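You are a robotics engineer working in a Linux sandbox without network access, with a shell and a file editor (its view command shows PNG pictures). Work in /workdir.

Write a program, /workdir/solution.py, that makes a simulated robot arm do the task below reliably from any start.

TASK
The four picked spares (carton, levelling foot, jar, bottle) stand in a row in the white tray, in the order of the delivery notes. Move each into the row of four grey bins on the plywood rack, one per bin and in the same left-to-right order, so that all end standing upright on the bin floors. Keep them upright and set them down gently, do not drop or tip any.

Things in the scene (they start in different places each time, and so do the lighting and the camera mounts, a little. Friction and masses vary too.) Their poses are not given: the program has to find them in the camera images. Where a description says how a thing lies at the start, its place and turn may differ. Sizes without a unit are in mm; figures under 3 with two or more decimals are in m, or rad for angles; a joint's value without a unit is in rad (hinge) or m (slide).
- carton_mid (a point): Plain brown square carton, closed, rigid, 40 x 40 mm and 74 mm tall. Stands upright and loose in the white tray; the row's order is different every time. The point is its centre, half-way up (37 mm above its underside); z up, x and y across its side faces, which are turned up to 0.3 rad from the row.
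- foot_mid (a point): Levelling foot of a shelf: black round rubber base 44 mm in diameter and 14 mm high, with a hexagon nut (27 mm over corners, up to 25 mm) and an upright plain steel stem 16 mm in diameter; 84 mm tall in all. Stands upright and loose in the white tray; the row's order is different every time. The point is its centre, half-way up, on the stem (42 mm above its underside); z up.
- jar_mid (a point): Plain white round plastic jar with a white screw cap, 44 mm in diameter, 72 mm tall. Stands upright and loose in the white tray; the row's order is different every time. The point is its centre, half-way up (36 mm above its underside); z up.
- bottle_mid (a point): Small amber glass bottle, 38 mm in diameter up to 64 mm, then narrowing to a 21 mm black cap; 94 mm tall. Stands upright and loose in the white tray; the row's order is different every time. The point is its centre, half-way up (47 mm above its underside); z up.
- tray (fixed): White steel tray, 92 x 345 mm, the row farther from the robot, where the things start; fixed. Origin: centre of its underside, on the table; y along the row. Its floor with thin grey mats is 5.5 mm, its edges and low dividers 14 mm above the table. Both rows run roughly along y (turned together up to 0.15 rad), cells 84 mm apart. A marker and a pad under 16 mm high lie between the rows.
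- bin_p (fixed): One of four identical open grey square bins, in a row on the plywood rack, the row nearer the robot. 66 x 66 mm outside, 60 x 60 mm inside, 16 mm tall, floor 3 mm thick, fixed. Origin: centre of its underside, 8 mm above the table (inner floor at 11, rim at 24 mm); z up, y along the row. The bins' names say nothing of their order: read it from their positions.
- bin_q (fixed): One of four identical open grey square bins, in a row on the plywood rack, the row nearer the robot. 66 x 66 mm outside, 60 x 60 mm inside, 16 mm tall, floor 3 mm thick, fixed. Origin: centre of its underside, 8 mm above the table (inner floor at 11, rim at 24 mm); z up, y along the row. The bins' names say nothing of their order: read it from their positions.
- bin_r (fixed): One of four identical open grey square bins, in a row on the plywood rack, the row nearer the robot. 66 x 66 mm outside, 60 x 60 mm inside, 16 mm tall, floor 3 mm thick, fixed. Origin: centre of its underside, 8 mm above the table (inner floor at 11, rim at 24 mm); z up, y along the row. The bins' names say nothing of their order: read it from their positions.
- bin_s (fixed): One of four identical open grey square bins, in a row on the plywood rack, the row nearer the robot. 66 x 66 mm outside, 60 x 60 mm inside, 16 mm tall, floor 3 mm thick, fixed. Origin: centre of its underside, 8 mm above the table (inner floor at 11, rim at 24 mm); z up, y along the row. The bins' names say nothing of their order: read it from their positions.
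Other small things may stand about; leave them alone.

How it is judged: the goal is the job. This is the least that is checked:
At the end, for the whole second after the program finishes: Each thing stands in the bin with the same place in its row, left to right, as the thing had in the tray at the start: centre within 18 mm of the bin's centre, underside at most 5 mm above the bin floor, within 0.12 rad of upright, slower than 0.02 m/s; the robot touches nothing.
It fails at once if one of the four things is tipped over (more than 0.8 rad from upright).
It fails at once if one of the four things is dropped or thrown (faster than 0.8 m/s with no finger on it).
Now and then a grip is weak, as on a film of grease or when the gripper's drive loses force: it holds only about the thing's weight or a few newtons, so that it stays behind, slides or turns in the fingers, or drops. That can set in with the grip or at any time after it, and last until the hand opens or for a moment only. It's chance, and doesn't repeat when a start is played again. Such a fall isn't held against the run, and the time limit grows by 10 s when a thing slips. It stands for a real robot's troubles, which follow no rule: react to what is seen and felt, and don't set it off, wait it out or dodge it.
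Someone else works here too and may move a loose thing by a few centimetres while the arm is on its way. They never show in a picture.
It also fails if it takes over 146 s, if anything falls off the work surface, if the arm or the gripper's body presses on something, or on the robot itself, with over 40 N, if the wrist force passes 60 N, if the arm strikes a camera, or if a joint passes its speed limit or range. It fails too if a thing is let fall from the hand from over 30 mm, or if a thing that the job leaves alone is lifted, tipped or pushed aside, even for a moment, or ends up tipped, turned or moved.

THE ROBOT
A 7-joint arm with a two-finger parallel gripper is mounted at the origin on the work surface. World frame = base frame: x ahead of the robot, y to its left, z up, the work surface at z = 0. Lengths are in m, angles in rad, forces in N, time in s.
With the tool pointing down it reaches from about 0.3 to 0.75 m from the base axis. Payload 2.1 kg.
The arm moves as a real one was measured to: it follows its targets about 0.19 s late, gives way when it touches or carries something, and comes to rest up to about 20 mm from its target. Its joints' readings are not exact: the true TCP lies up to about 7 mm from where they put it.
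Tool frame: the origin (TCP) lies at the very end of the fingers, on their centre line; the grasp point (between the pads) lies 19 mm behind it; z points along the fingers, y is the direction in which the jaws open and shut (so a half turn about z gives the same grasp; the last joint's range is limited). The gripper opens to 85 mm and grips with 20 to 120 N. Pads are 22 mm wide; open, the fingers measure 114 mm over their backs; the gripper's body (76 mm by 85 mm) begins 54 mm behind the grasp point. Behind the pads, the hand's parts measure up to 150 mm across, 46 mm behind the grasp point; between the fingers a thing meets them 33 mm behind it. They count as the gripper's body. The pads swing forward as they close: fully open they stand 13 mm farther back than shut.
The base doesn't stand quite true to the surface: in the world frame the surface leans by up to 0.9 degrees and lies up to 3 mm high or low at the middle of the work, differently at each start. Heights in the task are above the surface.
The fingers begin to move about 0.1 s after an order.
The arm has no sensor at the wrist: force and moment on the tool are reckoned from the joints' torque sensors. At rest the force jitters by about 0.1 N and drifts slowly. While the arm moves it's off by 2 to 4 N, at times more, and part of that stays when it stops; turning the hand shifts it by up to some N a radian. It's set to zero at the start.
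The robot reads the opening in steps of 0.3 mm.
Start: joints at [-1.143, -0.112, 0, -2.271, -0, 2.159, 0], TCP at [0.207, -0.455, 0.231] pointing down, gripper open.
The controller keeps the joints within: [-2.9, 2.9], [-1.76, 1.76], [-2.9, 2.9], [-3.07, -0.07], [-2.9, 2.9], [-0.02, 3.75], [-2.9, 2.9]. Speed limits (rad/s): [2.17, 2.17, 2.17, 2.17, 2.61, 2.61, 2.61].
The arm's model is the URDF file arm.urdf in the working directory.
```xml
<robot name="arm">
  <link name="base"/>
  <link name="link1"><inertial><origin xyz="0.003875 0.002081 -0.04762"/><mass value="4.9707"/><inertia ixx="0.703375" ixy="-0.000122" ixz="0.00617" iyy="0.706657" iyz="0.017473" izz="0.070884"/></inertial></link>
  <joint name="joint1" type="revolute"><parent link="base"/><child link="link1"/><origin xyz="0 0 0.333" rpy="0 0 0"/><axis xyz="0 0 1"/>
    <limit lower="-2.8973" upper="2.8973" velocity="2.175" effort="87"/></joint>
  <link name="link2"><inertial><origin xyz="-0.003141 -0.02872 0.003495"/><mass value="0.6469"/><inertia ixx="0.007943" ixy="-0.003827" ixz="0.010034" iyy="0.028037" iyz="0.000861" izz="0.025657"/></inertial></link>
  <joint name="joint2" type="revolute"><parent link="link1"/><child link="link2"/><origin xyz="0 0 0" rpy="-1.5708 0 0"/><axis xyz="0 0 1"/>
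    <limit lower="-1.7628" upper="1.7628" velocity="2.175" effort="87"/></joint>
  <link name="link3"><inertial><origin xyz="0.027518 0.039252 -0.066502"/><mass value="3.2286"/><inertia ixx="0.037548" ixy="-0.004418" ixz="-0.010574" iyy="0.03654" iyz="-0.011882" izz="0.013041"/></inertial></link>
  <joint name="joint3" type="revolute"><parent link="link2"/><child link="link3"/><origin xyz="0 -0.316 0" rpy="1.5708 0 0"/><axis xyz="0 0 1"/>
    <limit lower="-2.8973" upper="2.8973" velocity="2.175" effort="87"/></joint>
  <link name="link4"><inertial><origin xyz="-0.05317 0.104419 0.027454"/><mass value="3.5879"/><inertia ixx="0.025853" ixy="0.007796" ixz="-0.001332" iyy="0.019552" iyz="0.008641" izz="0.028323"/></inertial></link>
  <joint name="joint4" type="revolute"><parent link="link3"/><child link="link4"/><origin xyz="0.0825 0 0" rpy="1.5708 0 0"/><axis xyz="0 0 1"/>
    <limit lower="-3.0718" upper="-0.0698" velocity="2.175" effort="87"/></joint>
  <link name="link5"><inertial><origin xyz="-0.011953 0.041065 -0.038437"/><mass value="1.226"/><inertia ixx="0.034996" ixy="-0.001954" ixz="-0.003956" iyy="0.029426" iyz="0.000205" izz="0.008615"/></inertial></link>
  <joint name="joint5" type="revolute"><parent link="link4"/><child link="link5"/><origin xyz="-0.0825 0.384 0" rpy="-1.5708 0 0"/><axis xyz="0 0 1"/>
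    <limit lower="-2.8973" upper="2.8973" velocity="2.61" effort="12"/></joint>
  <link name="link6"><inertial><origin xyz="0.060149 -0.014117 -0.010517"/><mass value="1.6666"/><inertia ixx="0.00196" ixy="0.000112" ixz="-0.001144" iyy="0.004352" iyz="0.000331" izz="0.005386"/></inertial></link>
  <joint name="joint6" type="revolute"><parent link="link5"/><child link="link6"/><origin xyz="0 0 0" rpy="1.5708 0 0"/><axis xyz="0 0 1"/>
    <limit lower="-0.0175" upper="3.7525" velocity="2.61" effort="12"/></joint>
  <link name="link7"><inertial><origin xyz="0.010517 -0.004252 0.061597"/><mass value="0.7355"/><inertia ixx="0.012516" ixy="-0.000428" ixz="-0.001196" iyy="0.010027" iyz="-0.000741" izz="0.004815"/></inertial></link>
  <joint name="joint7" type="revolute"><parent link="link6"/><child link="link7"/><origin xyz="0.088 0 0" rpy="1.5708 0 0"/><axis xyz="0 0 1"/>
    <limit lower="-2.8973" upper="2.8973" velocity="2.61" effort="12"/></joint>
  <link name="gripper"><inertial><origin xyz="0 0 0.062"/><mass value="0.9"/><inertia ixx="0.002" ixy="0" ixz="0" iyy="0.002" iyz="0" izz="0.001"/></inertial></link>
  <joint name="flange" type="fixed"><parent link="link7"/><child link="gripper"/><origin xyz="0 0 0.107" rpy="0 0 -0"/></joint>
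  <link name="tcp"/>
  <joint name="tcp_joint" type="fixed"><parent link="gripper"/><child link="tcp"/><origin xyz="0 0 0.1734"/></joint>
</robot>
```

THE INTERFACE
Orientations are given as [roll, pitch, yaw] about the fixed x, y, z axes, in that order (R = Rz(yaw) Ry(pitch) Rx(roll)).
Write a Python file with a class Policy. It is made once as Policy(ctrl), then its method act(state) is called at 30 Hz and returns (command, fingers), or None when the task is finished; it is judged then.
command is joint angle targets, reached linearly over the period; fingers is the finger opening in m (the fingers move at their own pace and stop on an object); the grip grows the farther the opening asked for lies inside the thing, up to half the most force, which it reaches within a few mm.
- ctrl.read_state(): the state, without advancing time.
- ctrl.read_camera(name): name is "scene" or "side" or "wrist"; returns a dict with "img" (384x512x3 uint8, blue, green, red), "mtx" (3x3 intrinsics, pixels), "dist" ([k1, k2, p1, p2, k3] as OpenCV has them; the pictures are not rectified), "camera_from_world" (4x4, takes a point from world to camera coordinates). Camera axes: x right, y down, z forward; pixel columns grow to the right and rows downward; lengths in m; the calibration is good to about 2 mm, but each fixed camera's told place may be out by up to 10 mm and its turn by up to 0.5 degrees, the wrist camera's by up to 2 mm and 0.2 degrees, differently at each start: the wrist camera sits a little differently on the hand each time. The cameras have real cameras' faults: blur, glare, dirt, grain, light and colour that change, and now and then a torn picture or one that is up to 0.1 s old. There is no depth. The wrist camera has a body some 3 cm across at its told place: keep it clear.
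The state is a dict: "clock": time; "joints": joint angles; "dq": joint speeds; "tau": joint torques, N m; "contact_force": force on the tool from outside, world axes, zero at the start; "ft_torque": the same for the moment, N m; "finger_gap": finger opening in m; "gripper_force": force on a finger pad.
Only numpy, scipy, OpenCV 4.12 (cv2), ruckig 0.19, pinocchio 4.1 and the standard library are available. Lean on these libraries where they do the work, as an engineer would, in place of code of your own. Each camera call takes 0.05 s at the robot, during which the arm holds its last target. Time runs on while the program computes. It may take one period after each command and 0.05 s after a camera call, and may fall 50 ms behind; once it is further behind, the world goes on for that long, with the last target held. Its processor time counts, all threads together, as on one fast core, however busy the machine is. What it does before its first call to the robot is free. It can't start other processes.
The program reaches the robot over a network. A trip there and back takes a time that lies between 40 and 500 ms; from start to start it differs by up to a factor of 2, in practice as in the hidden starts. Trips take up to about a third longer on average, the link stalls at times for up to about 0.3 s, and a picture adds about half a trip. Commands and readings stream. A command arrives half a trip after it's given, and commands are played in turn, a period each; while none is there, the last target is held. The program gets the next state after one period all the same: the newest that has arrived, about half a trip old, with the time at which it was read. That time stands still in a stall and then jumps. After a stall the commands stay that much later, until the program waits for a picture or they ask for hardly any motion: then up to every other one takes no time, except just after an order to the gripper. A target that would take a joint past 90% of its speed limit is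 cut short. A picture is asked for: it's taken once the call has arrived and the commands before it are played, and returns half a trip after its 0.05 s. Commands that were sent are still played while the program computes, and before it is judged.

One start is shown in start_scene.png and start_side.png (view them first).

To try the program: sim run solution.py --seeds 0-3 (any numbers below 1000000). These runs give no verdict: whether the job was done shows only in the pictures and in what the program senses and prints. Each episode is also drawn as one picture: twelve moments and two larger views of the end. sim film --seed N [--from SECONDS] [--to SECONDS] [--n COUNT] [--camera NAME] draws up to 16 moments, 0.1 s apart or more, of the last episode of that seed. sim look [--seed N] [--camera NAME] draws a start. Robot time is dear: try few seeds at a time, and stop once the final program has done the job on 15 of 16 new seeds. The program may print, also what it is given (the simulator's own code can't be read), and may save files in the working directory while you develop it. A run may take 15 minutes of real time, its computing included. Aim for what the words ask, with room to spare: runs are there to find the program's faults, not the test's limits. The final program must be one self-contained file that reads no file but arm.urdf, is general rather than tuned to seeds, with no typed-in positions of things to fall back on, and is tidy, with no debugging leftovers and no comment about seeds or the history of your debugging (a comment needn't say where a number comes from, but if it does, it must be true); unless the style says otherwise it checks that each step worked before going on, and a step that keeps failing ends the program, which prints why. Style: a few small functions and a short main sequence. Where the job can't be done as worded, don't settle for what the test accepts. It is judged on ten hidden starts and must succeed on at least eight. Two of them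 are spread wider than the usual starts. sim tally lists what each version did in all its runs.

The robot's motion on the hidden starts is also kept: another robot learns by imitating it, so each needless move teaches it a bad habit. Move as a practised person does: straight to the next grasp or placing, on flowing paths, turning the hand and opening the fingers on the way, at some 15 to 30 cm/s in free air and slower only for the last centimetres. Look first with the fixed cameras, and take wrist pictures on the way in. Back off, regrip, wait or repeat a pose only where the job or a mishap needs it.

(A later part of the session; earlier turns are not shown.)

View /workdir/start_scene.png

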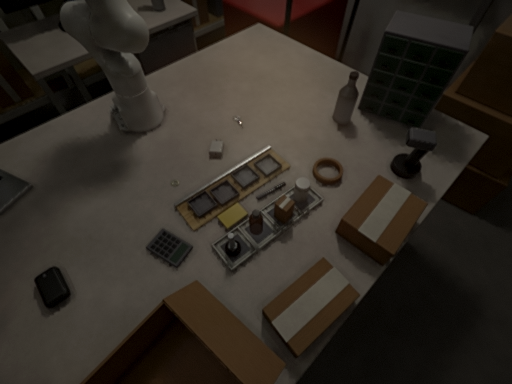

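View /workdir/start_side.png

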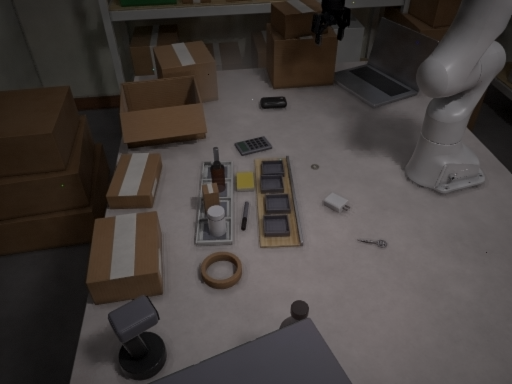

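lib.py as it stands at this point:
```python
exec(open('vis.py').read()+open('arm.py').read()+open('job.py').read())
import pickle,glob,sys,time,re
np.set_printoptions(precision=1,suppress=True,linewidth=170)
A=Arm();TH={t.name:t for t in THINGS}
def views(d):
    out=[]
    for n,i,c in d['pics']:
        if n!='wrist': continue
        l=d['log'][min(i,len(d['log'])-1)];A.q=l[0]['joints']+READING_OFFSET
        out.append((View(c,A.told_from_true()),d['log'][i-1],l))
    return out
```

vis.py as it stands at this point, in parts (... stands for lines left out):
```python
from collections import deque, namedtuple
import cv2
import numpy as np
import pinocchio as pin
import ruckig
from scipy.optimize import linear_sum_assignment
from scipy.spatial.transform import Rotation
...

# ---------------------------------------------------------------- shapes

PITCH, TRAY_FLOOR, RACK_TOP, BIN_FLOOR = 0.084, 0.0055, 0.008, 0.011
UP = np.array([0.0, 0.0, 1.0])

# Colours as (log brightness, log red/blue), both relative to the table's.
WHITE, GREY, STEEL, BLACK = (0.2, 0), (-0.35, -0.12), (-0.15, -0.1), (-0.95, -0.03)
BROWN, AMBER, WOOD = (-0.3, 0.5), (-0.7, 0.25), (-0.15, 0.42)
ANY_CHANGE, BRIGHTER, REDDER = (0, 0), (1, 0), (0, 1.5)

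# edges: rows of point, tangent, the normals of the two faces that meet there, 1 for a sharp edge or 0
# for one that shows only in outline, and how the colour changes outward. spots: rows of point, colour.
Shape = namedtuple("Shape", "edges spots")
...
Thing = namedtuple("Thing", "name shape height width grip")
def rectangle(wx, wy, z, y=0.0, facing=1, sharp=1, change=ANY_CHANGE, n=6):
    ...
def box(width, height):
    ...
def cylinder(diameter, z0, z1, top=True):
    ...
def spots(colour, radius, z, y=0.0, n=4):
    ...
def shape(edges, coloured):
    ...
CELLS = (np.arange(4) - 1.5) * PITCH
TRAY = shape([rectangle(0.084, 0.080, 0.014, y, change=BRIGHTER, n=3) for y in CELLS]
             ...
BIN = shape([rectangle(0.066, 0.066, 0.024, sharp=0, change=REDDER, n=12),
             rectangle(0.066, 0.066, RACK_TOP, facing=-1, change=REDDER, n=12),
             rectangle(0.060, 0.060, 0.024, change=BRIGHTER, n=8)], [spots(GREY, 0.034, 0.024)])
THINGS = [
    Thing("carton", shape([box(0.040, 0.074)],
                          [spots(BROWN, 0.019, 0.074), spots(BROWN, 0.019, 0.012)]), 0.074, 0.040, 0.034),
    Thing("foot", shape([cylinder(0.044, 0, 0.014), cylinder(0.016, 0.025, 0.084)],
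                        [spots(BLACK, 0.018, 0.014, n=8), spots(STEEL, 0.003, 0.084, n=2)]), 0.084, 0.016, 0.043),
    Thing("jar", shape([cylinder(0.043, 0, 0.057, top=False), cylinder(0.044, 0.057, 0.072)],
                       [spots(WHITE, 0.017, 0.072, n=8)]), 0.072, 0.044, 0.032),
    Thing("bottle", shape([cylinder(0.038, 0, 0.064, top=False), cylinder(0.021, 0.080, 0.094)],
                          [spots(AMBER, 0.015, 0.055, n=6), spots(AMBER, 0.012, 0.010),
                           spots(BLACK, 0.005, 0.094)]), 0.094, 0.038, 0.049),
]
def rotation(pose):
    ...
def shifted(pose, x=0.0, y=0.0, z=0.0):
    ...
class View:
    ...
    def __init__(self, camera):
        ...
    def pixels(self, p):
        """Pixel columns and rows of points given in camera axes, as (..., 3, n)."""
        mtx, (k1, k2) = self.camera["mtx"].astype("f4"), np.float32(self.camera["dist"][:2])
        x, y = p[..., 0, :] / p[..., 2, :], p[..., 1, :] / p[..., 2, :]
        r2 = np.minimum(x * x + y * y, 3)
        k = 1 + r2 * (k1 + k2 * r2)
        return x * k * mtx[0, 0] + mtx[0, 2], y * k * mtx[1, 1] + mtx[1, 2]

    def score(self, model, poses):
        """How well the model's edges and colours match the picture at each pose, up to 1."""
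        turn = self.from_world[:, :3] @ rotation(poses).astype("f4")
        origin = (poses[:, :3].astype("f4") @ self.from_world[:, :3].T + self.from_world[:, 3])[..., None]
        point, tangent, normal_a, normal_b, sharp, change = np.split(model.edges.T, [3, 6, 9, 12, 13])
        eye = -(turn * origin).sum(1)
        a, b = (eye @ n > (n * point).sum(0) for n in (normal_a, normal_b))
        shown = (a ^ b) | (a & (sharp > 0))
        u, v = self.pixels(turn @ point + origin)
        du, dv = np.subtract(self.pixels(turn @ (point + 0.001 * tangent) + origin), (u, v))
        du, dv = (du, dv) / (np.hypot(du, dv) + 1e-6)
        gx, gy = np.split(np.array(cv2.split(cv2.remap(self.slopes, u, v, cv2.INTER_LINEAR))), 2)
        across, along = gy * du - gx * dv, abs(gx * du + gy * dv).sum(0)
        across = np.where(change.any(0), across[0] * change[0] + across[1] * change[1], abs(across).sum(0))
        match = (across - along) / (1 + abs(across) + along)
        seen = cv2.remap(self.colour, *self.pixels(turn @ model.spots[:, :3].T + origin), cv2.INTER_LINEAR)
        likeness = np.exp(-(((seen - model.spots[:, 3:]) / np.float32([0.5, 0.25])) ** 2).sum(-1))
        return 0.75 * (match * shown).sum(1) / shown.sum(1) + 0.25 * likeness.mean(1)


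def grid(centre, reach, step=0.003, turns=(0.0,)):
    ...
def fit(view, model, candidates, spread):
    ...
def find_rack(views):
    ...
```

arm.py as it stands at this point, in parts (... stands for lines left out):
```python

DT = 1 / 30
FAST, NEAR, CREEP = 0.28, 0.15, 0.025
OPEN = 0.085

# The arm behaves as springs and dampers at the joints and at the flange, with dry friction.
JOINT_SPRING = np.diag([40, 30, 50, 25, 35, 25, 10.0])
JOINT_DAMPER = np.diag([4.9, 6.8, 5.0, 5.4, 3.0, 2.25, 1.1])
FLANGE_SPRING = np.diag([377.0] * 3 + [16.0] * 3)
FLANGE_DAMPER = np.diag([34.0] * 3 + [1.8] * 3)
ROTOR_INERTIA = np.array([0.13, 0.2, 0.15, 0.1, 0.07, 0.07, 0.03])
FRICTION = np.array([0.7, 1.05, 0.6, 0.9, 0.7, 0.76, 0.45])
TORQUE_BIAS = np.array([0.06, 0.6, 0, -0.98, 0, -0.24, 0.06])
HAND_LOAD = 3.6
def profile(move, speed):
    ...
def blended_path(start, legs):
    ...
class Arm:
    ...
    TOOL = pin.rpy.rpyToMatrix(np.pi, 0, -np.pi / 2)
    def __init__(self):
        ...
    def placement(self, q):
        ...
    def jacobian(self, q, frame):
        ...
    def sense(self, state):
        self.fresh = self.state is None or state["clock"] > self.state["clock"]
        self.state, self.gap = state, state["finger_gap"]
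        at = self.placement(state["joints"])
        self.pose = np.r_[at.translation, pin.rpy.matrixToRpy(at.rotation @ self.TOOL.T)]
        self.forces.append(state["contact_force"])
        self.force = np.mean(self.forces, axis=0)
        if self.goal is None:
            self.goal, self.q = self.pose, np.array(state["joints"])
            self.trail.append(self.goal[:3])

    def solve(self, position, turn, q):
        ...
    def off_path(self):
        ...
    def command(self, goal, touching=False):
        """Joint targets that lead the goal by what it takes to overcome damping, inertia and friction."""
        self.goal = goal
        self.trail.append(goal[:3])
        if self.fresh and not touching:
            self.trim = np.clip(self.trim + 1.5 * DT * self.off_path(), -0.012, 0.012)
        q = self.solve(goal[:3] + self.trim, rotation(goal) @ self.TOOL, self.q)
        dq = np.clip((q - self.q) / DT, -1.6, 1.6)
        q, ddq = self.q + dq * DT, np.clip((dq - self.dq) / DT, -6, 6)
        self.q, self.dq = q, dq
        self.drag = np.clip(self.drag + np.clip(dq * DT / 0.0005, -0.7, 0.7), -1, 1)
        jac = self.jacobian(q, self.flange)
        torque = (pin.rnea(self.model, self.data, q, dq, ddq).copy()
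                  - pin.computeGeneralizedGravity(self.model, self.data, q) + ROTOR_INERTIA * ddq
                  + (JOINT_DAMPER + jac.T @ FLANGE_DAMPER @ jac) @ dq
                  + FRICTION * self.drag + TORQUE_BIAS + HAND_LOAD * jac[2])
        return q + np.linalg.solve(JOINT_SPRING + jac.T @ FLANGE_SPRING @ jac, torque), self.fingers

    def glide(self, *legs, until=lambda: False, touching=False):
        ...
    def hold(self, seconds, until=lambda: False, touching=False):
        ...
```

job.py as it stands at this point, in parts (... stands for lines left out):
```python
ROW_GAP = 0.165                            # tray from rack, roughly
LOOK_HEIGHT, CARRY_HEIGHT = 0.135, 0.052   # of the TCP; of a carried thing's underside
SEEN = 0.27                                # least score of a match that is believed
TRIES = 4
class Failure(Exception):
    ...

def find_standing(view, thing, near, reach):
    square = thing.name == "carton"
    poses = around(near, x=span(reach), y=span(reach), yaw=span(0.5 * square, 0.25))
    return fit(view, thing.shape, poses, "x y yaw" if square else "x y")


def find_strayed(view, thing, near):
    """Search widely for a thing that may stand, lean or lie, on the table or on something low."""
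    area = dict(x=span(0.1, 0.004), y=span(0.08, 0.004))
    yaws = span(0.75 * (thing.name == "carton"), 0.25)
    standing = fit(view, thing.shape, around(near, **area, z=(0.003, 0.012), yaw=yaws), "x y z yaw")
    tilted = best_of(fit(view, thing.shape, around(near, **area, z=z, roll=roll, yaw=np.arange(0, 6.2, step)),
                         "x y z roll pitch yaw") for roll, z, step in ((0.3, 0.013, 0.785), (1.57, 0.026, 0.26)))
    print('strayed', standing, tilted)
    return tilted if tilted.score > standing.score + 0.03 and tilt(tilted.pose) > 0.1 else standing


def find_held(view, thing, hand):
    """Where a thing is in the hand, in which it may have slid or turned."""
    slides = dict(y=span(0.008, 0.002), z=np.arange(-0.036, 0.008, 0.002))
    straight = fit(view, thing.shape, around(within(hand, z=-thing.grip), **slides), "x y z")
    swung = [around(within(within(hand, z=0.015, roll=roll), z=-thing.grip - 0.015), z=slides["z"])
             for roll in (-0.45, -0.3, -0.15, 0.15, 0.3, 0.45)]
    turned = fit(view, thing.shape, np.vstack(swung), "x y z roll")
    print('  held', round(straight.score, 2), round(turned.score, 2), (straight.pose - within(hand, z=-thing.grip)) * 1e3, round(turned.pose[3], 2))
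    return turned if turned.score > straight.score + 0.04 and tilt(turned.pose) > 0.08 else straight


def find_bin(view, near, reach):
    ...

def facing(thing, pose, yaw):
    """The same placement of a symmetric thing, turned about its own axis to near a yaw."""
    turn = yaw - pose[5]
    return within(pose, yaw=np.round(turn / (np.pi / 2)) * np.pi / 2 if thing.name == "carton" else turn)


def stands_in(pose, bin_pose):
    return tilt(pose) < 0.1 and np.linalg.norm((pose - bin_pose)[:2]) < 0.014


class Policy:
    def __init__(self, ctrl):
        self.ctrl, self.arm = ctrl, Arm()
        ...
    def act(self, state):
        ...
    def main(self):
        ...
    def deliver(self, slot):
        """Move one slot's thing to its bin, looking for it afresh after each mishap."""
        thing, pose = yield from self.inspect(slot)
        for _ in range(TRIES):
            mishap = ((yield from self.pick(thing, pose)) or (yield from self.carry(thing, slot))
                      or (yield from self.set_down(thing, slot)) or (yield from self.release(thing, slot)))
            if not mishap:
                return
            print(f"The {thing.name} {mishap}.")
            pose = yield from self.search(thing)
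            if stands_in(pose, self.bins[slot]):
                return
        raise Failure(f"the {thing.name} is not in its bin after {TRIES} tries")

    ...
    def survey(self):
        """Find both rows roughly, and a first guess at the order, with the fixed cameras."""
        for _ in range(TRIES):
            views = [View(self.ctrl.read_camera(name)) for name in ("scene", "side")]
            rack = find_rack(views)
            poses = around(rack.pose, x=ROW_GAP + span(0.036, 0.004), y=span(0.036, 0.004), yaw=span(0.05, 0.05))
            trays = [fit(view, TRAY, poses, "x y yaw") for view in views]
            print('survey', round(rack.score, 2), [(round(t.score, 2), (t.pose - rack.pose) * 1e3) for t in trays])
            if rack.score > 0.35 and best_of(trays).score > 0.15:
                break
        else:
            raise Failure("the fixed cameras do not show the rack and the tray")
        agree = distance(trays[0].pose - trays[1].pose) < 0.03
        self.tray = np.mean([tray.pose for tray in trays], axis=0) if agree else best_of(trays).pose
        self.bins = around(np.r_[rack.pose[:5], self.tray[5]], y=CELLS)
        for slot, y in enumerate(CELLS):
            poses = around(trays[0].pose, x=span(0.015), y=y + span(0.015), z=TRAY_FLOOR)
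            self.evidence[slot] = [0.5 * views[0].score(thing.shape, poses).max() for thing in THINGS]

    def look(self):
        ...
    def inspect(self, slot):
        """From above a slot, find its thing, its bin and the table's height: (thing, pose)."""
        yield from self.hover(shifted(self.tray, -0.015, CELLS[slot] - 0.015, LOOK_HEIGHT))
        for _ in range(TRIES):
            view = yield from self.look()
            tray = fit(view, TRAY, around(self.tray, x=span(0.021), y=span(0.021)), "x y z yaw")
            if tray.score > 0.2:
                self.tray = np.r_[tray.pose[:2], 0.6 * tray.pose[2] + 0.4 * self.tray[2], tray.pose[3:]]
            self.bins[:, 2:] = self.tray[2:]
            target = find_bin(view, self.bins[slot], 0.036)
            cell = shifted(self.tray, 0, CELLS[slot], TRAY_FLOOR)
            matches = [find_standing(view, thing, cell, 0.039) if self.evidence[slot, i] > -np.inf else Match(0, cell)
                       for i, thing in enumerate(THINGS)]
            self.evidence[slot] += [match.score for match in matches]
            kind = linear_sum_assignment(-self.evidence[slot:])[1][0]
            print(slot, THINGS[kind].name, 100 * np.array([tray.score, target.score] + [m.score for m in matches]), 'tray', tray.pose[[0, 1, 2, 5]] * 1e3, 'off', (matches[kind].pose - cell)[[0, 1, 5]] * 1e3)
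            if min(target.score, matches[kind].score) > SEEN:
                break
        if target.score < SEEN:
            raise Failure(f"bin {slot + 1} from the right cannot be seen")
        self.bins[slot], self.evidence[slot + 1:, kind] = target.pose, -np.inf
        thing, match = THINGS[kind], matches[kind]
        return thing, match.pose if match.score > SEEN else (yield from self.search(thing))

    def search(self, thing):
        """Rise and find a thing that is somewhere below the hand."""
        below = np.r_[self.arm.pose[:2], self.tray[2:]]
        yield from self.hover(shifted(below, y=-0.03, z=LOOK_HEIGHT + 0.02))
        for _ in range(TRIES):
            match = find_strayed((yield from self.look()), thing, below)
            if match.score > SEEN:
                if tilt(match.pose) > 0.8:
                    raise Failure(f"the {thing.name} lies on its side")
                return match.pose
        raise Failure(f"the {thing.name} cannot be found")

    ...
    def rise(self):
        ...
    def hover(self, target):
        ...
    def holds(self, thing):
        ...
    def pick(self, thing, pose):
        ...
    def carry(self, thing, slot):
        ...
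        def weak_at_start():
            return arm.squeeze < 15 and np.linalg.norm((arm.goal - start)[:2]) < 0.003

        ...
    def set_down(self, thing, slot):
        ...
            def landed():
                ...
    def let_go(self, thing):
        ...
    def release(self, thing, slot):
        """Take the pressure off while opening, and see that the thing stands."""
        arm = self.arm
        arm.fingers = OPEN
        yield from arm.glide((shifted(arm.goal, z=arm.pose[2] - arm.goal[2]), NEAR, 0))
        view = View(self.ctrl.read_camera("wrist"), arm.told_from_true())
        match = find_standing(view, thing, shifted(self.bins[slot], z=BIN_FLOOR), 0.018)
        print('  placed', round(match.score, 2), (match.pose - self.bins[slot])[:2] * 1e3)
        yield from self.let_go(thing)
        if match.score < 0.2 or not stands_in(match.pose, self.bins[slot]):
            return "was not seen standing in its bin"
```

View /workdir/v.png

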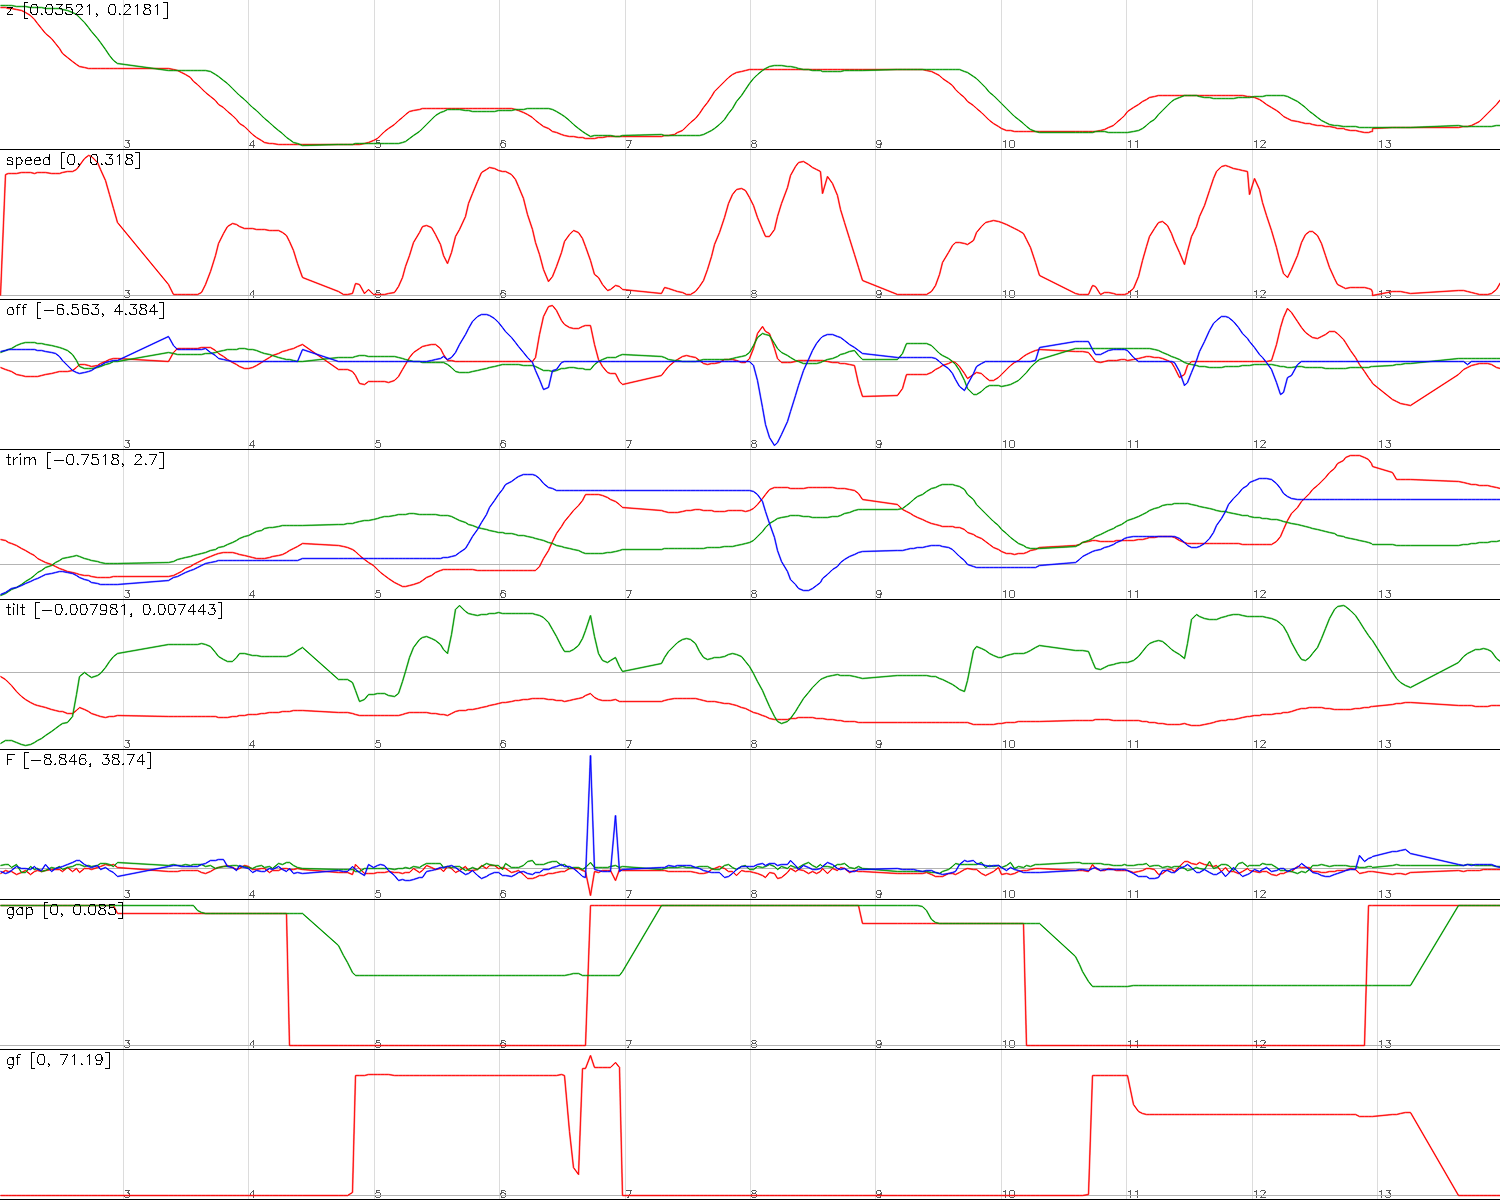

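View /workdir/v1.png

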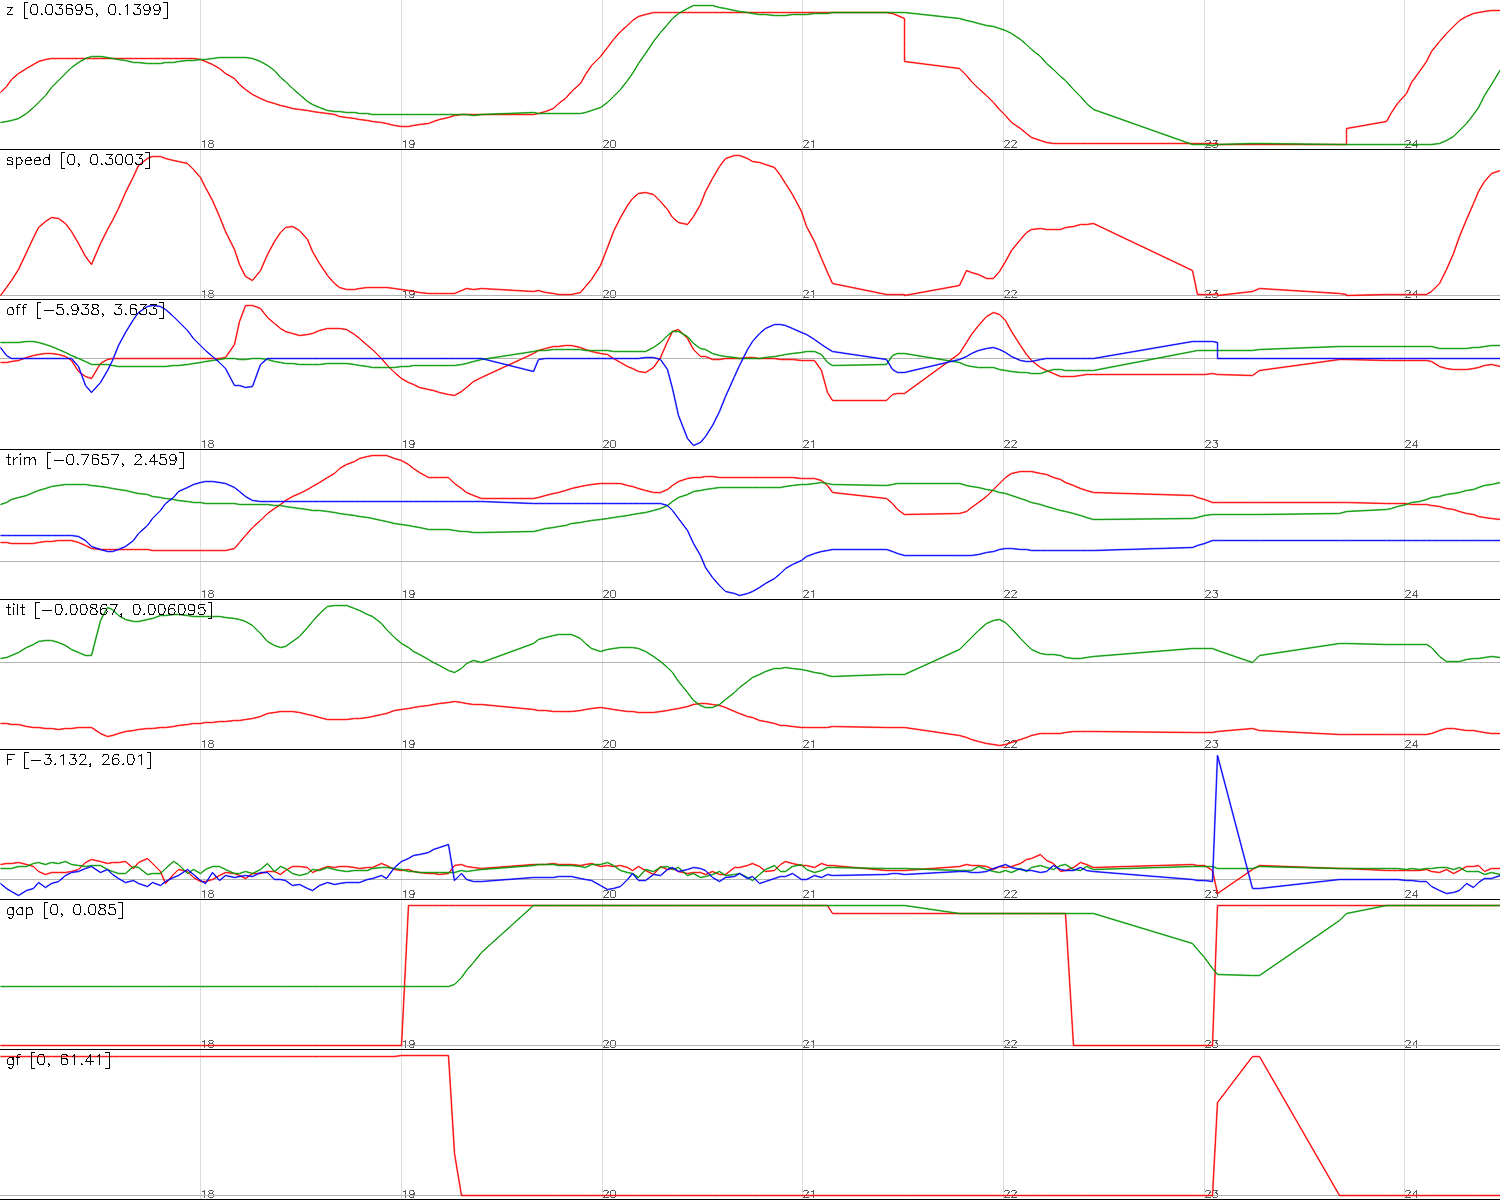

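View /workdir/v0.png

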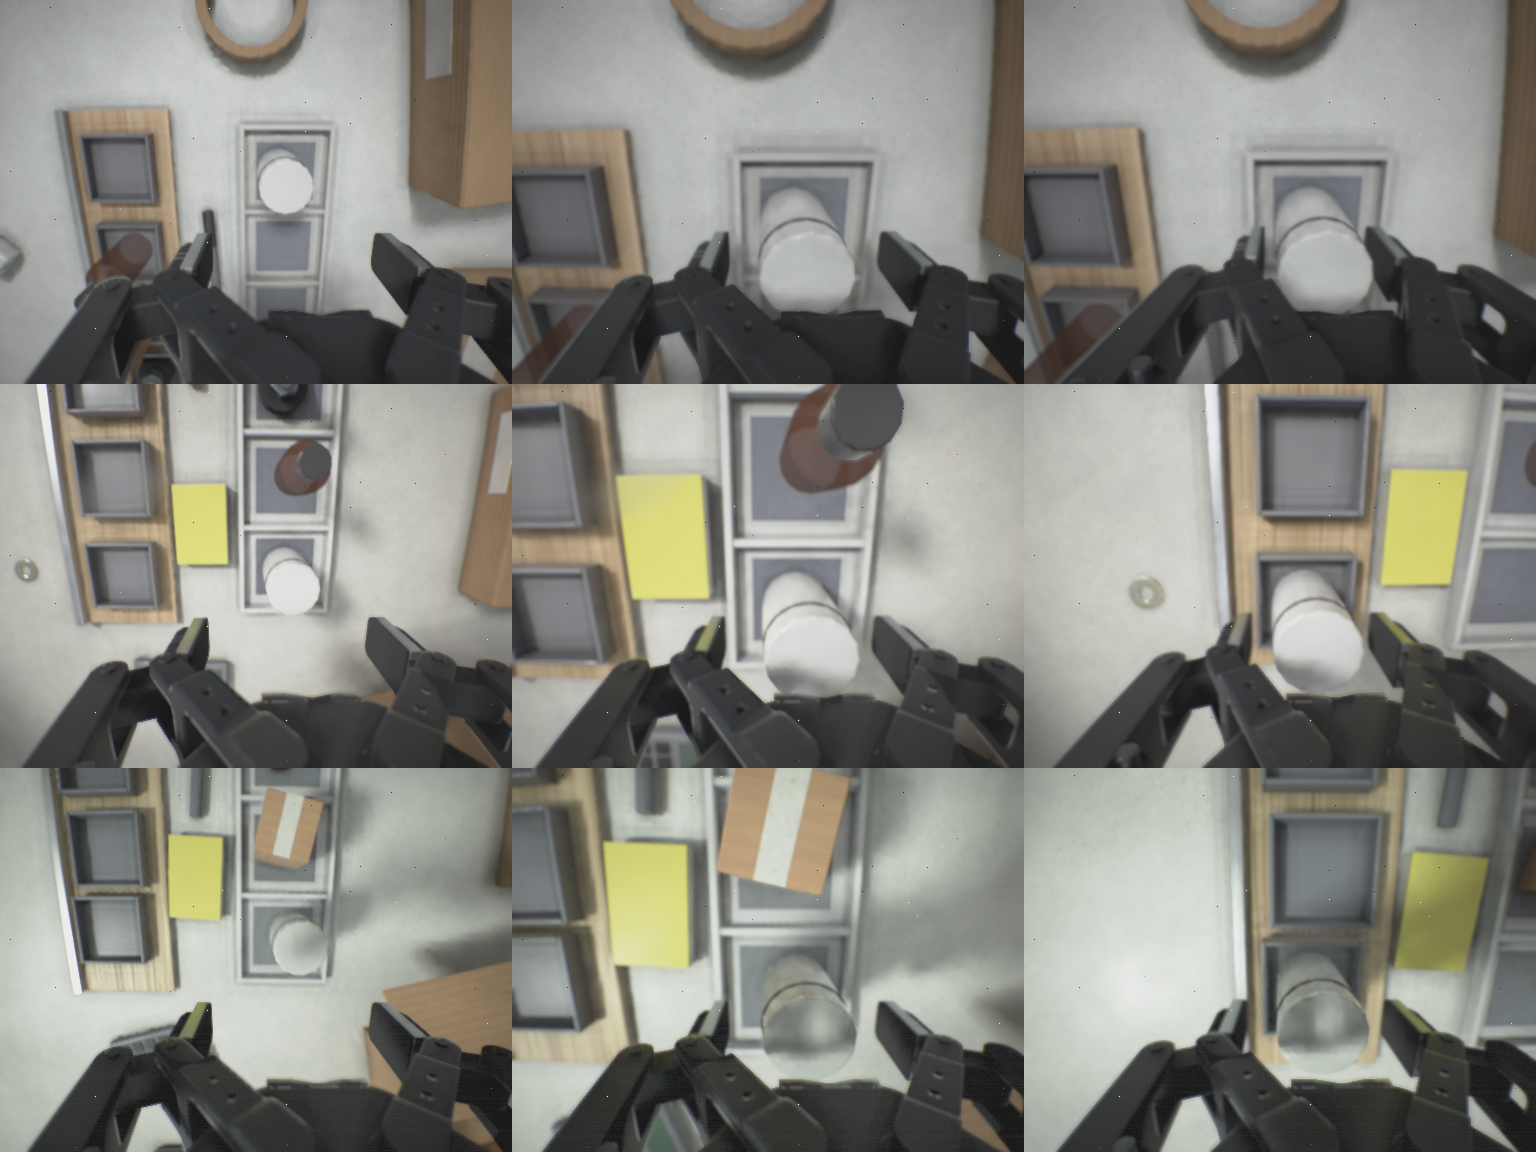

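```bash
cd /workdir; cat > dyn3.py <<'E'
from lib import *
from scipy.optimize import least_squares
from scipy.signal import savgol_filter,lfilter
np.set_printoptions(precision=3)
m,dd=A.model,A.data;R=[]
for fn in sorted(glob.glob('data/run_15[78]*')):
    d=pickle.load(open(fn,'rb'));L0=d['log'];b=[p[1] for p in d['pics']][1:]
    for k,(i,j) in enumerate(zip(b,b[1:])):
        L=L0[i+1:j];t=np.array([l[0]['clock'] for l in L]);dt=np.diff(t)[2:]
        if len(t)<20 or dt.max()>.06 or dt.min()<.01: continue
        q=np.array([l[0]['joints'] for l in L]);qc=np.array([l[1] for l in L]);dq=np.array([l[0]['dq'] for l in L])
        n=t*30-np.median(t*30-np.arange(len(t)));ok=np.arange(len(t))>7;held=L[len(L)//2][0]['gripper_force']>5
        if held: ok[-14:]=0;ok[:16]=0
        J=np.array([A.jacobian(x,A.flange).copy() for x in q]);a=np.gradient(dq,np.maximum.accumulate(t)+1e-6*np.arange(len(t)),axis=0)
        G=np.array([pin.computeGeneralizedGravity(m,dd,x).copy() for x in q])
        I=np.array([pin.rnea(m,dd,x,v,aa).copy() for x,v,aa in zip(q,dq,a)])-G
        R.append((t,q,qc,dq,a,J,I,ok,n,G,held))
print(len(R))
def tor(x,k):
    t,q,qc,dq,a,J,I,ok,n,G,held=R[k]
    qc=qc[0]+lfilter([1-x[0]],[1,-x[0]],qc-qc[0],axis=0)
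    e=np.stack([np.interp(n-x[37+k],np.arange(len(t)),qc[:,j]) for j in range(7)],1)-q
    Kx=np.repeat(x[4:6],3);Dx=np.repeat(x[6:8],3);mv=lambda A,v:(A@v[...,None])[...,0]
    return e@JOINT_SPRING+mv(J.transpose(0,2,1),Kx*mv(J,e)-Dx*mv(J,dq))-x[8:15]*dq-I*x[2]-x[29:36]*a-(x[3]+x[1]*held)*J[:,2]-(x[15:22]+x[36]*abs(G))*np.sign(dq)-x[22:29]
x0=np.r_[.1,1,1,3.6,377,16,34,1.8,np.diag(JOINT_DAMPER),FRICTION,TORQUE_BIAS,ROTOR_INERTIA,0,[6.5]*len(R)]
s=least_squares(lambda x:np.concatenate([tor(x,k)[(abs(R[k][3])>.015)&R[k][7][:,None]] for k in range(len(R))]+[.3*(x-x0)/(abs(x0)+.5)]),x0,loss='soft_l1',f_scale=.1,x_scale=abs(x0)+.1);x=s.x
print(x[:4],x[4:8],x[8:15],x[15:22],x[22:29],x[29:37],x[37:],np.std(s.fun),sep='\n')
E
OMP_NUM_THREADS=1 python3 dyn3.py
python3 - <<'E'
def sub(a,b):
    global s
    assert a in s,a
    s=s.replace(a,b)
s=open('vis.py').read()
sub("        seen = cv2.remap(self.colour, *self.pixels(turn @ model.spots[:, :3].T + origin), cv2.INTER_LINEAR)","        u, v = self.pixels(turn @ model.spots[:, :3].T + origin)\n        seen = cv2.remap(self.colour, u, v, cv2.INTER_LINEAR, borderValue=(3, 0))")
open('vis.py','w').write(s)
s=open('arm.py').read()
sub('''        self.forces.append(state["contact_force"])
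        self.force = np.mean(''','''        if self.fresh:
            self.forces.append(state["contact_force"])
        self.force = np.median(''')
open('arm.py','w').write(s)
E
cat > t3.py <<'E'
from lib import *
from scipy.optimize import minimize
S={n:[] for n in TH}
for f in sorted(glob.glob('data/run_15[78]*')):
    d=pickle.load(open(f,'rb'));V=views(d);names=[t.split()[1] for t in d['txt'] if t[0] in'0123']
    for k,n in enumerate(names):
        p=shifted(V[3*k+1][1][3],z=-TH[n].grip);b=shifted(V[3*k+2][1][3],z=-TH[n].grip)
        S[n].append((V[3*k][0],V[3*k+1][0],V[3*k+2][0],p,b,V[11 if k<3 else 2],V[9 if k<2 else 0]))
def test(n,m):
    R=[]
    for a,b,c,p,pb,o,h in S[n]:
        r=[fit(v,m,around(q,x=span(.006),y=span(.006)),'x y').score for v,q in((a,p),(b,p),(c,pb))]
        r.append(fit(c,m,around(shifted(pb,y=.084),x=span(.015),y=span(.015)),'x y').score)
        q=shifted(h[1][3],-.07,.04 if h[1][0]['clock']>10 else -.02,-.13)
        r.append(fit(h[0],m,around(q,x=span(.1,.004),y=span(.05,.004)),'x y').score)
        r.append(fit(h[0],m,around(q,x=span(.1,.005),y=span(.05,.005),z=.02,roll=1.57,yaw=np.arange(8)*.785),'x y yaw').score)
        R.append(r)
    R=np.array(R)*100;print(n,'true mean',R[:,:3].mean(0),'min',R[:,:3].min(0),'null mean',R[:,3:].mean(0),'max',R[:,3:].max(0))
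for n in TH: test(n,TH[n].shape)
sp=[spots(BLACK,.018,.010,n=8),spots(STEEL,.003,.08,n=2)];stem=[r for r in cylinder(.016,.025,.084,n=16) if r[2]>.025]
for d in(.044,.042):
  for z in(.014,.010,.006): print(d,z);test('foot',shape([cylinder(d,0,z,0,BRIGHTER,n=28),stem],sp))
E
python3 t3.py
```

```text
66
[0.218 0.979 0.799 2.802]
[325.371  11.824  27.562   1.499]
[5.158 6.487 5.    5.421 3.676 2.097 0.974]
[0.656 0.758 0.6   0.681 0.555 0.769 0.408]
[ 0.063  0.346 -0.    -0.722  0.024 -0.169  0.056]
[0.187 0.278 0.15  0.126 0.66  0.071 0.035 0.008]
[5.733 5.649 5.739 5.705 5.692 5.705 5.693 5.793 5.711 5.65  5.712 5.733 5.672 5.758 5.702 5.619 5.741 5.712 5.649 5.674 5.719 5.64  5.683 6.475 6.414 6.451 6.363 6.485
 6.465 6.649 6.708 6.704 6.872 6.888 6.947 6.879 6.961 7.135 7.195 6.95  6.879 6.975 7.485 7.405 7.506 7.433 7.442 7.513 7.449 7.287 7.478 7.424 7.283 7.422 6.932 6.657
 6.95  6.739 6.661 6.936 6.933 6.876 6.973 6.756 6.626 6.705]
0.10627986865873564
carton true mean [49.7 46.9 48. ] min [42.4 41.4 40.9] null mean [40.2 27.  37. ] max [48.8 28.3 41.4]
foot true mean [39.6 35.9 33.2] min [34.7 30.3 31.1] null mean [11.8 15.2 30.7] max [18.1 21.1 33.8]
jar true mean [47.1 32.8 38.1] min [42.4 21.3 22.4] null mean [16.8 30.9 42.5] max [25.4 34.4 48.7]
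bottle true mean [48.2 47.  44.8] min [40.1 36.  38.5] null mean [15.4 21.8 34.8] max [19.4 24.5 39.6]
0.044 0.014
foot true mean [40.6 38.6 34.5] min [36.2 32.7 32.2] null mean [13.1 16.8 33.5] max [17.2 25.5 40.2]
0.044 0.01
foot true mean [41.6 40.4 36.7] min [37.3 37.  33.8] null mean [11.8 17.1 30.7] max [16.5 25.9 34.5]
0.044 0.006
foot true mean [41.6 38.6 36. ] min [37.1 35.4 33. ] null mean [11.6 16.9 32.6] max [16.9 26.  36. ]
0.042 0.014
foot true mean [41.  40.  36.5] min [34.4 30.5 30.6] null mean [12.  17.3 33.7] max [17.2 26.2 40.4]
0.042 0.01
foot true mean [40.6 38.7 36.1] min [33.7 30.3 28.6] null mean [11.7 17.  30.8] max [17.2 26.6 34.4]
0.042 0.006
foot true mean [39.3 33.2 32.9] min [32.1 23.6 25.2] null mean [11.1 16.7 31.9] max [17.4 26.2 36.1]
```

```bash
cd /workdir; python3 - <<'E'
def sub(a,b):
    global s
    assert a in s,a
    s=s.replace(a,b)
s=open('vis.py').read()
sub("cylinder(0.044, 0, 0.014, 0, BRIGHTER, n=28), cylinder(0.025, 0.014, 0.025, 0, DARKER, n=12),","cylinder(0.044, 0, 0.010, 0, BRIGHTER, n=28),")
sub("        return 0.75 * (match * shown).sum(1) / shown.sum(1) + 0.25 * likeness.mean(1)","        return ((match * shown).sum(1) / shown.sum(1) + 0.15) * (0.4 + 0.6 * likeness.mean(1))")
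sub("at each pose, up to 1.","at each pose: about 0.5 if it is there.")
sub("(0.2, 0), (-0.35","(0.1, 0), (-0.35")
open('vis.py','w').write(s)
s=open('arm.py').read()
a=s.index("JOINT_DAMPER =");b=s.index("READING_OFFSET =")
s=s[:a]+'''JOINT_DAMPER = np.diag([5.0, 6.3, 5.0, 5.3, 3.0, 2.05, 0.95])
FLANGE_SPRING = np.diag([340.0] * 3 + [13.0] * 3)
FLANGE_DAMPER = np.diag([28.0] * 3 + [1.55] * 3)
ROTOR_INERTIA = np.array([0.15, 0.25, 0.15, 0.12, 0.07, 0.07, 0.035])
FRICTION = np.array([0.66, 1.03, 0.6, 0.85, 0.55, 0.77, 0.41])
TORQUE_BIAS = np.array([0.06, 0.35, 0, -0.72, 0.02, -0.17, 0.06])
HAND_LOAD, THING_LOAD = 2.8, 1.0
'''+s[b:]
sub("HAND_LOAD * jac[2])","(HAND_LOAD + THING_LOAD * (self.squeeze > 5)) * jac[2])")
open('arm.py','w').write(s)
s=open('job.py').read()
a=s.index("def find_strayed");b=s.index("def find_held")
s=s[:a]+'''def or_leaning(view, thing, standing):
    """The match of a standing thing, unless leaning near there explains the picture clearly better."""
    poses = around(standing.pose, x=span(0.02, 0.004), y=span(0.02, 0.004), z=0.006, roll=0.27, yaw=HEADINGS[::3])
    leaning = fit(view, thing.shape, poses, "x y roll yaw")
    print('  lean', round(leaning.score - standing.score, 2), round(tilt(leaning.pose), 2))
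    return leaning if leaning.score > standing.score + 0.05 and tilt(leaning.pose) > 0.12 else standing


def find_strayed(view, before, thing, near):
    """Search widely for a thing that stands, leans or lies; what `before` shows too counts for less."""
    def find(free, **offsets):
        poses = around(near, x=span(0.16, 0.004), y=span(0.08, 0.004), **offsets)
        scores = view.scores(thing.shape, poses)
        best = np.argsort(-scores)[:2000]
        best = best[np.argsort(0.7 * before.scores(thing.shape, poses[best]) - scores[best])[:6]]
        return fit(view, thing.shape, poses[best], free)

    standing = find("x y z yaw", z=(0.003, 0.012), yaw=span(0.75 * (thing.name == "carton"), 0.25))
    lying = find("x y z roll yaw", z=0.028, roll=np.pi / 2, yaw=HEADINGS)
    print('strayed', standing.score, standing.pose * 1e3, lying.score, lying.pose * 1e3)
    return best_of([or_leaning(view, thing, standing), lying])


'''+s[b:]
sub("TRIES = 4\n","TRIES = 4\nHEADINGS = np.arange(24) * np.pi / 12\n")
sub("        yield from self.hover(shifted(self.tray, -0.015, CELLS[slot] - 0.015, LOOK_HEIGHT))","        self.lookout = shifted(self.tray, -0.015, CELLS[slot] - 0.015, LOOK_HEIGHT)\n        yield from self.hover(self.lookout)")
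sub("        thing, match = THINGS[kind], matches[kind]\n","        thing, match, self.before = THINGS[kind], matches[kind], view\n")
s=s.replace("self.search(thing)","self.search(thing, slot)")
a=s.index("    def search");b=s.index("            if match.score > SEEN:\n                if tilt")
s=s[:a]+'''    def search(self, thing, slot):
        """Find a thing after a mishap: in its cell if it stayed there, or else anywhere on its way."""
        yield from self.hover(self.lookout)
        for _ in range(TRIES):
            view = yield from self.look()
            match = find_standing(view, thing, shifted(self.tray, 0, CELLS[slot], TRAY_FLOOR), 0.024)
            match = or_leaning(view, thing, match)
            if match.score < 0.4:
                match = find_strayed(view, self.before, thing, shifted(self.tray, -0.1, CELLS[slot]))
'''+s[b:]
sub('''            return arm.force[2] > (2.5 if stalled else 7)''','''            return above(arm.pose, seat, 0.015) and arm.force[2] > (2.5 if stalled else 7)''')
sub("np.linalg.norm((arm.goal - start)[:2]) < 0.003","above(arm.goal, start, 0.003) and not above(start, seat, 0.015)")
sub("np.linalg.norm((arm.goal - seat)[:2]) > 0.02:","not above(arm.goal, seat, 0.01):")
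sub("if arm.squeeze < 15 and not above(arm.goal","if not above(arm.goal")
sub('''def stands_in(pose, bin_pose):
    return tilt(pose) < 0.1 and np.linalg.norm((pose - bin_pose)[:2]) < 0.014''','''def above(pose, other, tolerance):
    return np.linalg.norm((pose - other)[:2]) < tolerance


def stands_in(pose, bin_pose):
    return tilt(pose) < 0.1 and above(pose, bin_pose, 0.016)''')
sub("        print('  placed'","        match = or_leaning(view, thing, match)\n        print('  placed'")
open('job.py','w').write(s)
s=open('vis.py').read()
sub("np.hstack([view.score(model, candidates[i:i + 200]) for i in range(0, len(candidates), 200)])","view.scores(model, candidates)")
sub('''    def score(self, model, poses):
        """How well the model's edges and colours match the picture at each pose: about 0.5 if it is there."""
''','''    def scores(self, model, poses):
        """How well the model's edges and colours match the picture at each pose: about 0.5 if it is there."""
        return np.hstack([self.score_batch(model, poses[i:i + 200]) for i in range(0, len(poses), 200)])

    def score_batch(self, model, poses):
''')
open('vis.py','w').write(s)
E
sed -i 's/views\[0\].score(/views[0].scores(/' job.py
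sed -i '/^sp=/,$d' t3.py; python3 t3.py
cat > tamper.py <<'E'
def _tamper(s, st, r):
    if not hasattr(s, '_at'): s._at = np.random.default_rng().uniform(.02, .15); s._done = 0; print('drop at', s._at)
    if s._done == 0 and st['gripper_force'] > 20 and s.arm.goal[0] < s.lookout[0] + .015 - s._at: s._done = 1; s._g = st['finger_gap']
    if 1 <= s._done < 5: s._done += 1; return r[0], s._g + .006
    return r
E
cat vis.py arm.py job.py devwrap.py tamper.py > devdrop.py; sim run devdrop.py --seeds 16-19 | cut -c1-170 | grep -v 'low\|survey'
```

```text
carton true mean [45.3 42.6 43.9] min [37.2 33.9 35.5] null mean [27.7 22.7 31.8] max [32.3 24.1 38.3]
foot true mean [38.7 37.1 33.1] min [34.  32.8 29.7] null mean [10.3 15.1 25.8] max [13.1 23.1 31. ]
jar true mean [45.2 30.  35.4] min [38.1 20.4 22.6] null mean [17.5 25.3 42.6] max [22.2 28.4 51.1]
bottle true mean [45.9 44.6 41.9] min [36.1 32.1 34.3] null mean [15.1 19.  30.7] max [17.9 21.9 36.5]
seed 16: ran (33.32 s, 0.62 s of it while the program computed)
  peaks (forces smoothed over 0.04 s; joint_speed as a share of its limit): {'wrist_N': 6.65, 'joint_speed': 0.57}
  printed:
    log 15977905453
    drop at 0.027528773377178704
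    0 foot [27.7 39.2 18.8 41.6 20.4 20.4] tray [680.6  13.2   3.4 -54.6] off [10.8  6.3  0. ]
      down [75.  -1.3 41.7 -2.5 -0.5  0.1] goal 41.0 F [-0.8  0.6 -1.5] 58
    The foot was held too weakly.
      lean 0.01 0.23
    strayed 0.4785851222702513 [ 568.2 -106.5    7.8    0.     0.   -31.8] 0.263751400189544 [ 694.1  -58.    24.2 1499.6    0.   -45.5]
      lean -0.04 0.01
      down [ 1.2 -0.3 -6.4 -2.2 -1.7  0.6] goal -14.6 F [-3.5  0.2  2.8] 59
      lean -0.02 0.3
      placed 0.38 [2.1 2.2]
    1 jar [37.2 38.6 17.9  0.  43.4 17.1] tray [680.2  13.6   3.8 -49.3] off [ 3.4 -8.7  0. ]
      down [ 1.3  0.  -0.1 -1.9 -1.6  1.5] goal -8.9 F [-3.6 -0.7  4.5] 61
      lean -0.05 0.2
      placed 0.43 [ 1.3 -0.6]
    2 bottle [43.5 34.7 21.5  0.   0.  43.7] tray [680.1  14.1   3.2 -50.9] off [6.2 2.4 0. ]
      down [ 0.3  0.1  1.3 -2.  -1.1  1.6] goal -5.6 F [-3.  -1.8  3.9] 63
      lean -0.12 0.25
      placed 0.44 [1.3 1.1]
    3 carton [28.1 38.9 46.9  0.   0.   0. ] tray [680.   14.8   3.4 -51.5] off [ 5.1 -2.2 62.6]
      down [ 0.8  0.3 -0.4 -1.8 -1.8  1.8] goal -8.1 F [-6.4 -1.9  5.5] 61
      lean -0.11 0.27
      placed 0.5 [0.8 0.1]
    All four things stand in their bins.
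seed 17: ran (33.23 s, 0.64 s of it while the program computed)
  peaks (forces smoothed over 0.04 s; joint_speed as a share of its limit): {'wrist_N': 9.38, 'joint_speed': 0.48}
  printed:
    log 15978029180
    drop at 0.13060417933436647
    0 foot [28.2 37.  19.5 37.9 17.5 20.5] tray [ 586.5 -102.4   -1.5  -48.5] off [3.7 0.  0. ]
      down [14.6 -0.9 42.  -1.3  0.4  0. ] goal 37.9 F [-1.   0.2  0.3] 0
    The foot slipped out of the fingers.
      lean 0.01 0.28
    strayed 0.20378169902946977 [ 414.  -220.3    1.6    0.     0.  -425.2] 0.258969507834454 [ 361.9 -231.4   24.9 1452.5    0.  3167.5]
      lean 0.08 0.14
      down [ 1.1 -1.7 -7.1 -2.  -0.7  0.1] goal -13.9 F [ 1.6 -1.   2.9] 59
      lean -0.04 0.27
      placed 0.29 [1.  1.6]
    1 bottle [37.4 33.8 19.   0.  15.5 53.8] tray [ 586.  -101.6   -1.   -46.1] off [-2.9 -0.2  0. ]
      down [ 0.8 -0.3 -1.3 -2.4 -2.7  0.4] goal -8.1 F [-0.7  2.2  4.9] 61
      lean -0.15 0.16
      placed 0.47 [ 1.5 -0.6]
    2 carton [37.2 35.8 56.9  0.  22.1  0. ] tray [ 585.5 -101.4   -0.8  -45.6] off [ -2.   -6.1 222.9]
      down [ 0.8  0.1 -0.9 -1.7 -1.1  1.3] goal -7.2 F [ 0.6 -0.   3. ] 62
      lean -0.07 0.11
      placed 0.47 [1.6 1. ]
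    3 jar [28.8 36.5  0.   0.  45.6  0. ] tray [ 584.8 -101.8   -0.8  -52. ] off [-9.8 -4.1  0. ]
      down [ 1.4  0.4 -0.6 -1.6 -0.8  1.8] goal -8.1 F [0.5 0.  4.4] 61
      lean -0.09 0.22
      placed 0.46 [1.5 1.7]
    All four things stand in their bins.
seed 18: ran (14.35 s, 1.3 s of it while the program computed)
  peaks (forces smoothed over 0.04 s; joint_speed as a share of its limit): {'wrist_N': 6.3, 'joint_speed': 0.49}
  printed:
    log 15977964021
    drop at 0.037335607911690064
    0 jar [31.6 44.3 19.5 14.  46.2 14.8] tray [ 627.3   -0.1    3.5 -137.2] off [4.6 2.2 0. ]
      down [76.6 -5.9 42.8 -2.6 -0.5  0.7] goal 41.0 F [-0.1  0.4  0.6] 0
    The jar slipped out of the fingers.
      lean 0.03 0.29
    strayed 0.1970896565911537 [ 523.8 -128.9   11.2    0.     0.   -81.1] 0.30639249232025245 [ 475.1 -120.9   27.2 1666.8    0.  1407.3]
      lean 0.12 0.24
    The jar was not gripped firmly.
      lean 0.04 0.24
    strayed 0.18085413369577838 [ 522.9 -121.2    5.1    0.     0.  -127.8] 0.3933430388127493 [ 615.9 -148.5   33.3 1618.7    0.  3005.5]
      lean 0.12 0.3
    Stopped: the jar lies on its side
seed 19: ran (29.51 s, 0.07 s of it while the program computed)
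  peaks (forces smoothed over 0.04 s; joint_speed as a share of its limit): {'wrist_N': 12.41, 'joint_speed': 0.5}
  printed:
    log 15977911083
    drop at 0.08836270493418653
    0 foot [26.  34.1 19.6 36.3 17.1 19.1] tray [ 619.7  -34.2   -0.8 -140.2] off [ 3.2 -0.9  0. ]
      down [28.9 -3.4 42.9 -2.1 -2.3  0.3] goal 41.0 F [ 1.6  0.8 -2.7] 21
      held 0.24 0.25 [  2.9  -0.3 -23.1   0.    0.    0. ] 0.01
      bin 0.27 [-1.3 -0.1]
      down [ 2.5 -0.7  6.4 -3.1 -8.5  0.4] goal -9.7 F [-1.9 -0.1  7.2] 60
      lean -0.01 0.22
      placed 0.33 [ 0.5 -0.8]
    1 jar [35.2 31.8 17.1  0.  43.1 18.6] tray [ 619.6  -33.8   -1.  -141.8] off [ -0.  -10.5   0. ]
      down [ 1.4 -0.1 -1.5 -1.3 -2.   1.7] goal -10.6 F [-1.1  1.4  3.6] 62
      lean -0.05 0.09
      placed 0.33 [0.5 0.4]
    2 carton [43.2 34.1 46.6  0.   0.  19.5] tray [ 619.2  -33.4    0.  -140.4] off [-0.4  5.7 93.6]
      down [ 1.3  0.2 -1.8 -1.3 -2.5  1.8] goal -10.6 F [0.1 1.2 2.7] 61
      lean -0.12 0.26
      placed 0.46 [-0.1  0.9]
    3 bottle [31.3 35.   0.   0.   0.  39.4] tray [ 619.2  -33.1    1.  -137.7] off [-0.6 -1.3  0. ]
      down [ 0.5  0.2 -1.4 -2.2  0.   1.9] goal -8.1 F [1.  0.4 3. ] 60
      lean -0.07 0.29
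      placed 0.37 [0.5 2.1]
    All four things stand in their bins.
seed 16 drawn, picture: /workdir/pics/film_23_16.png
seed 17 drawn, picture: /workdir/pics/film_23_17.png
seed 18 drawn, picture: /workdir/pics/film_23_18.png
seed 19 drawn, picture: /workdir/pics/film_23_19.png
4 run
```

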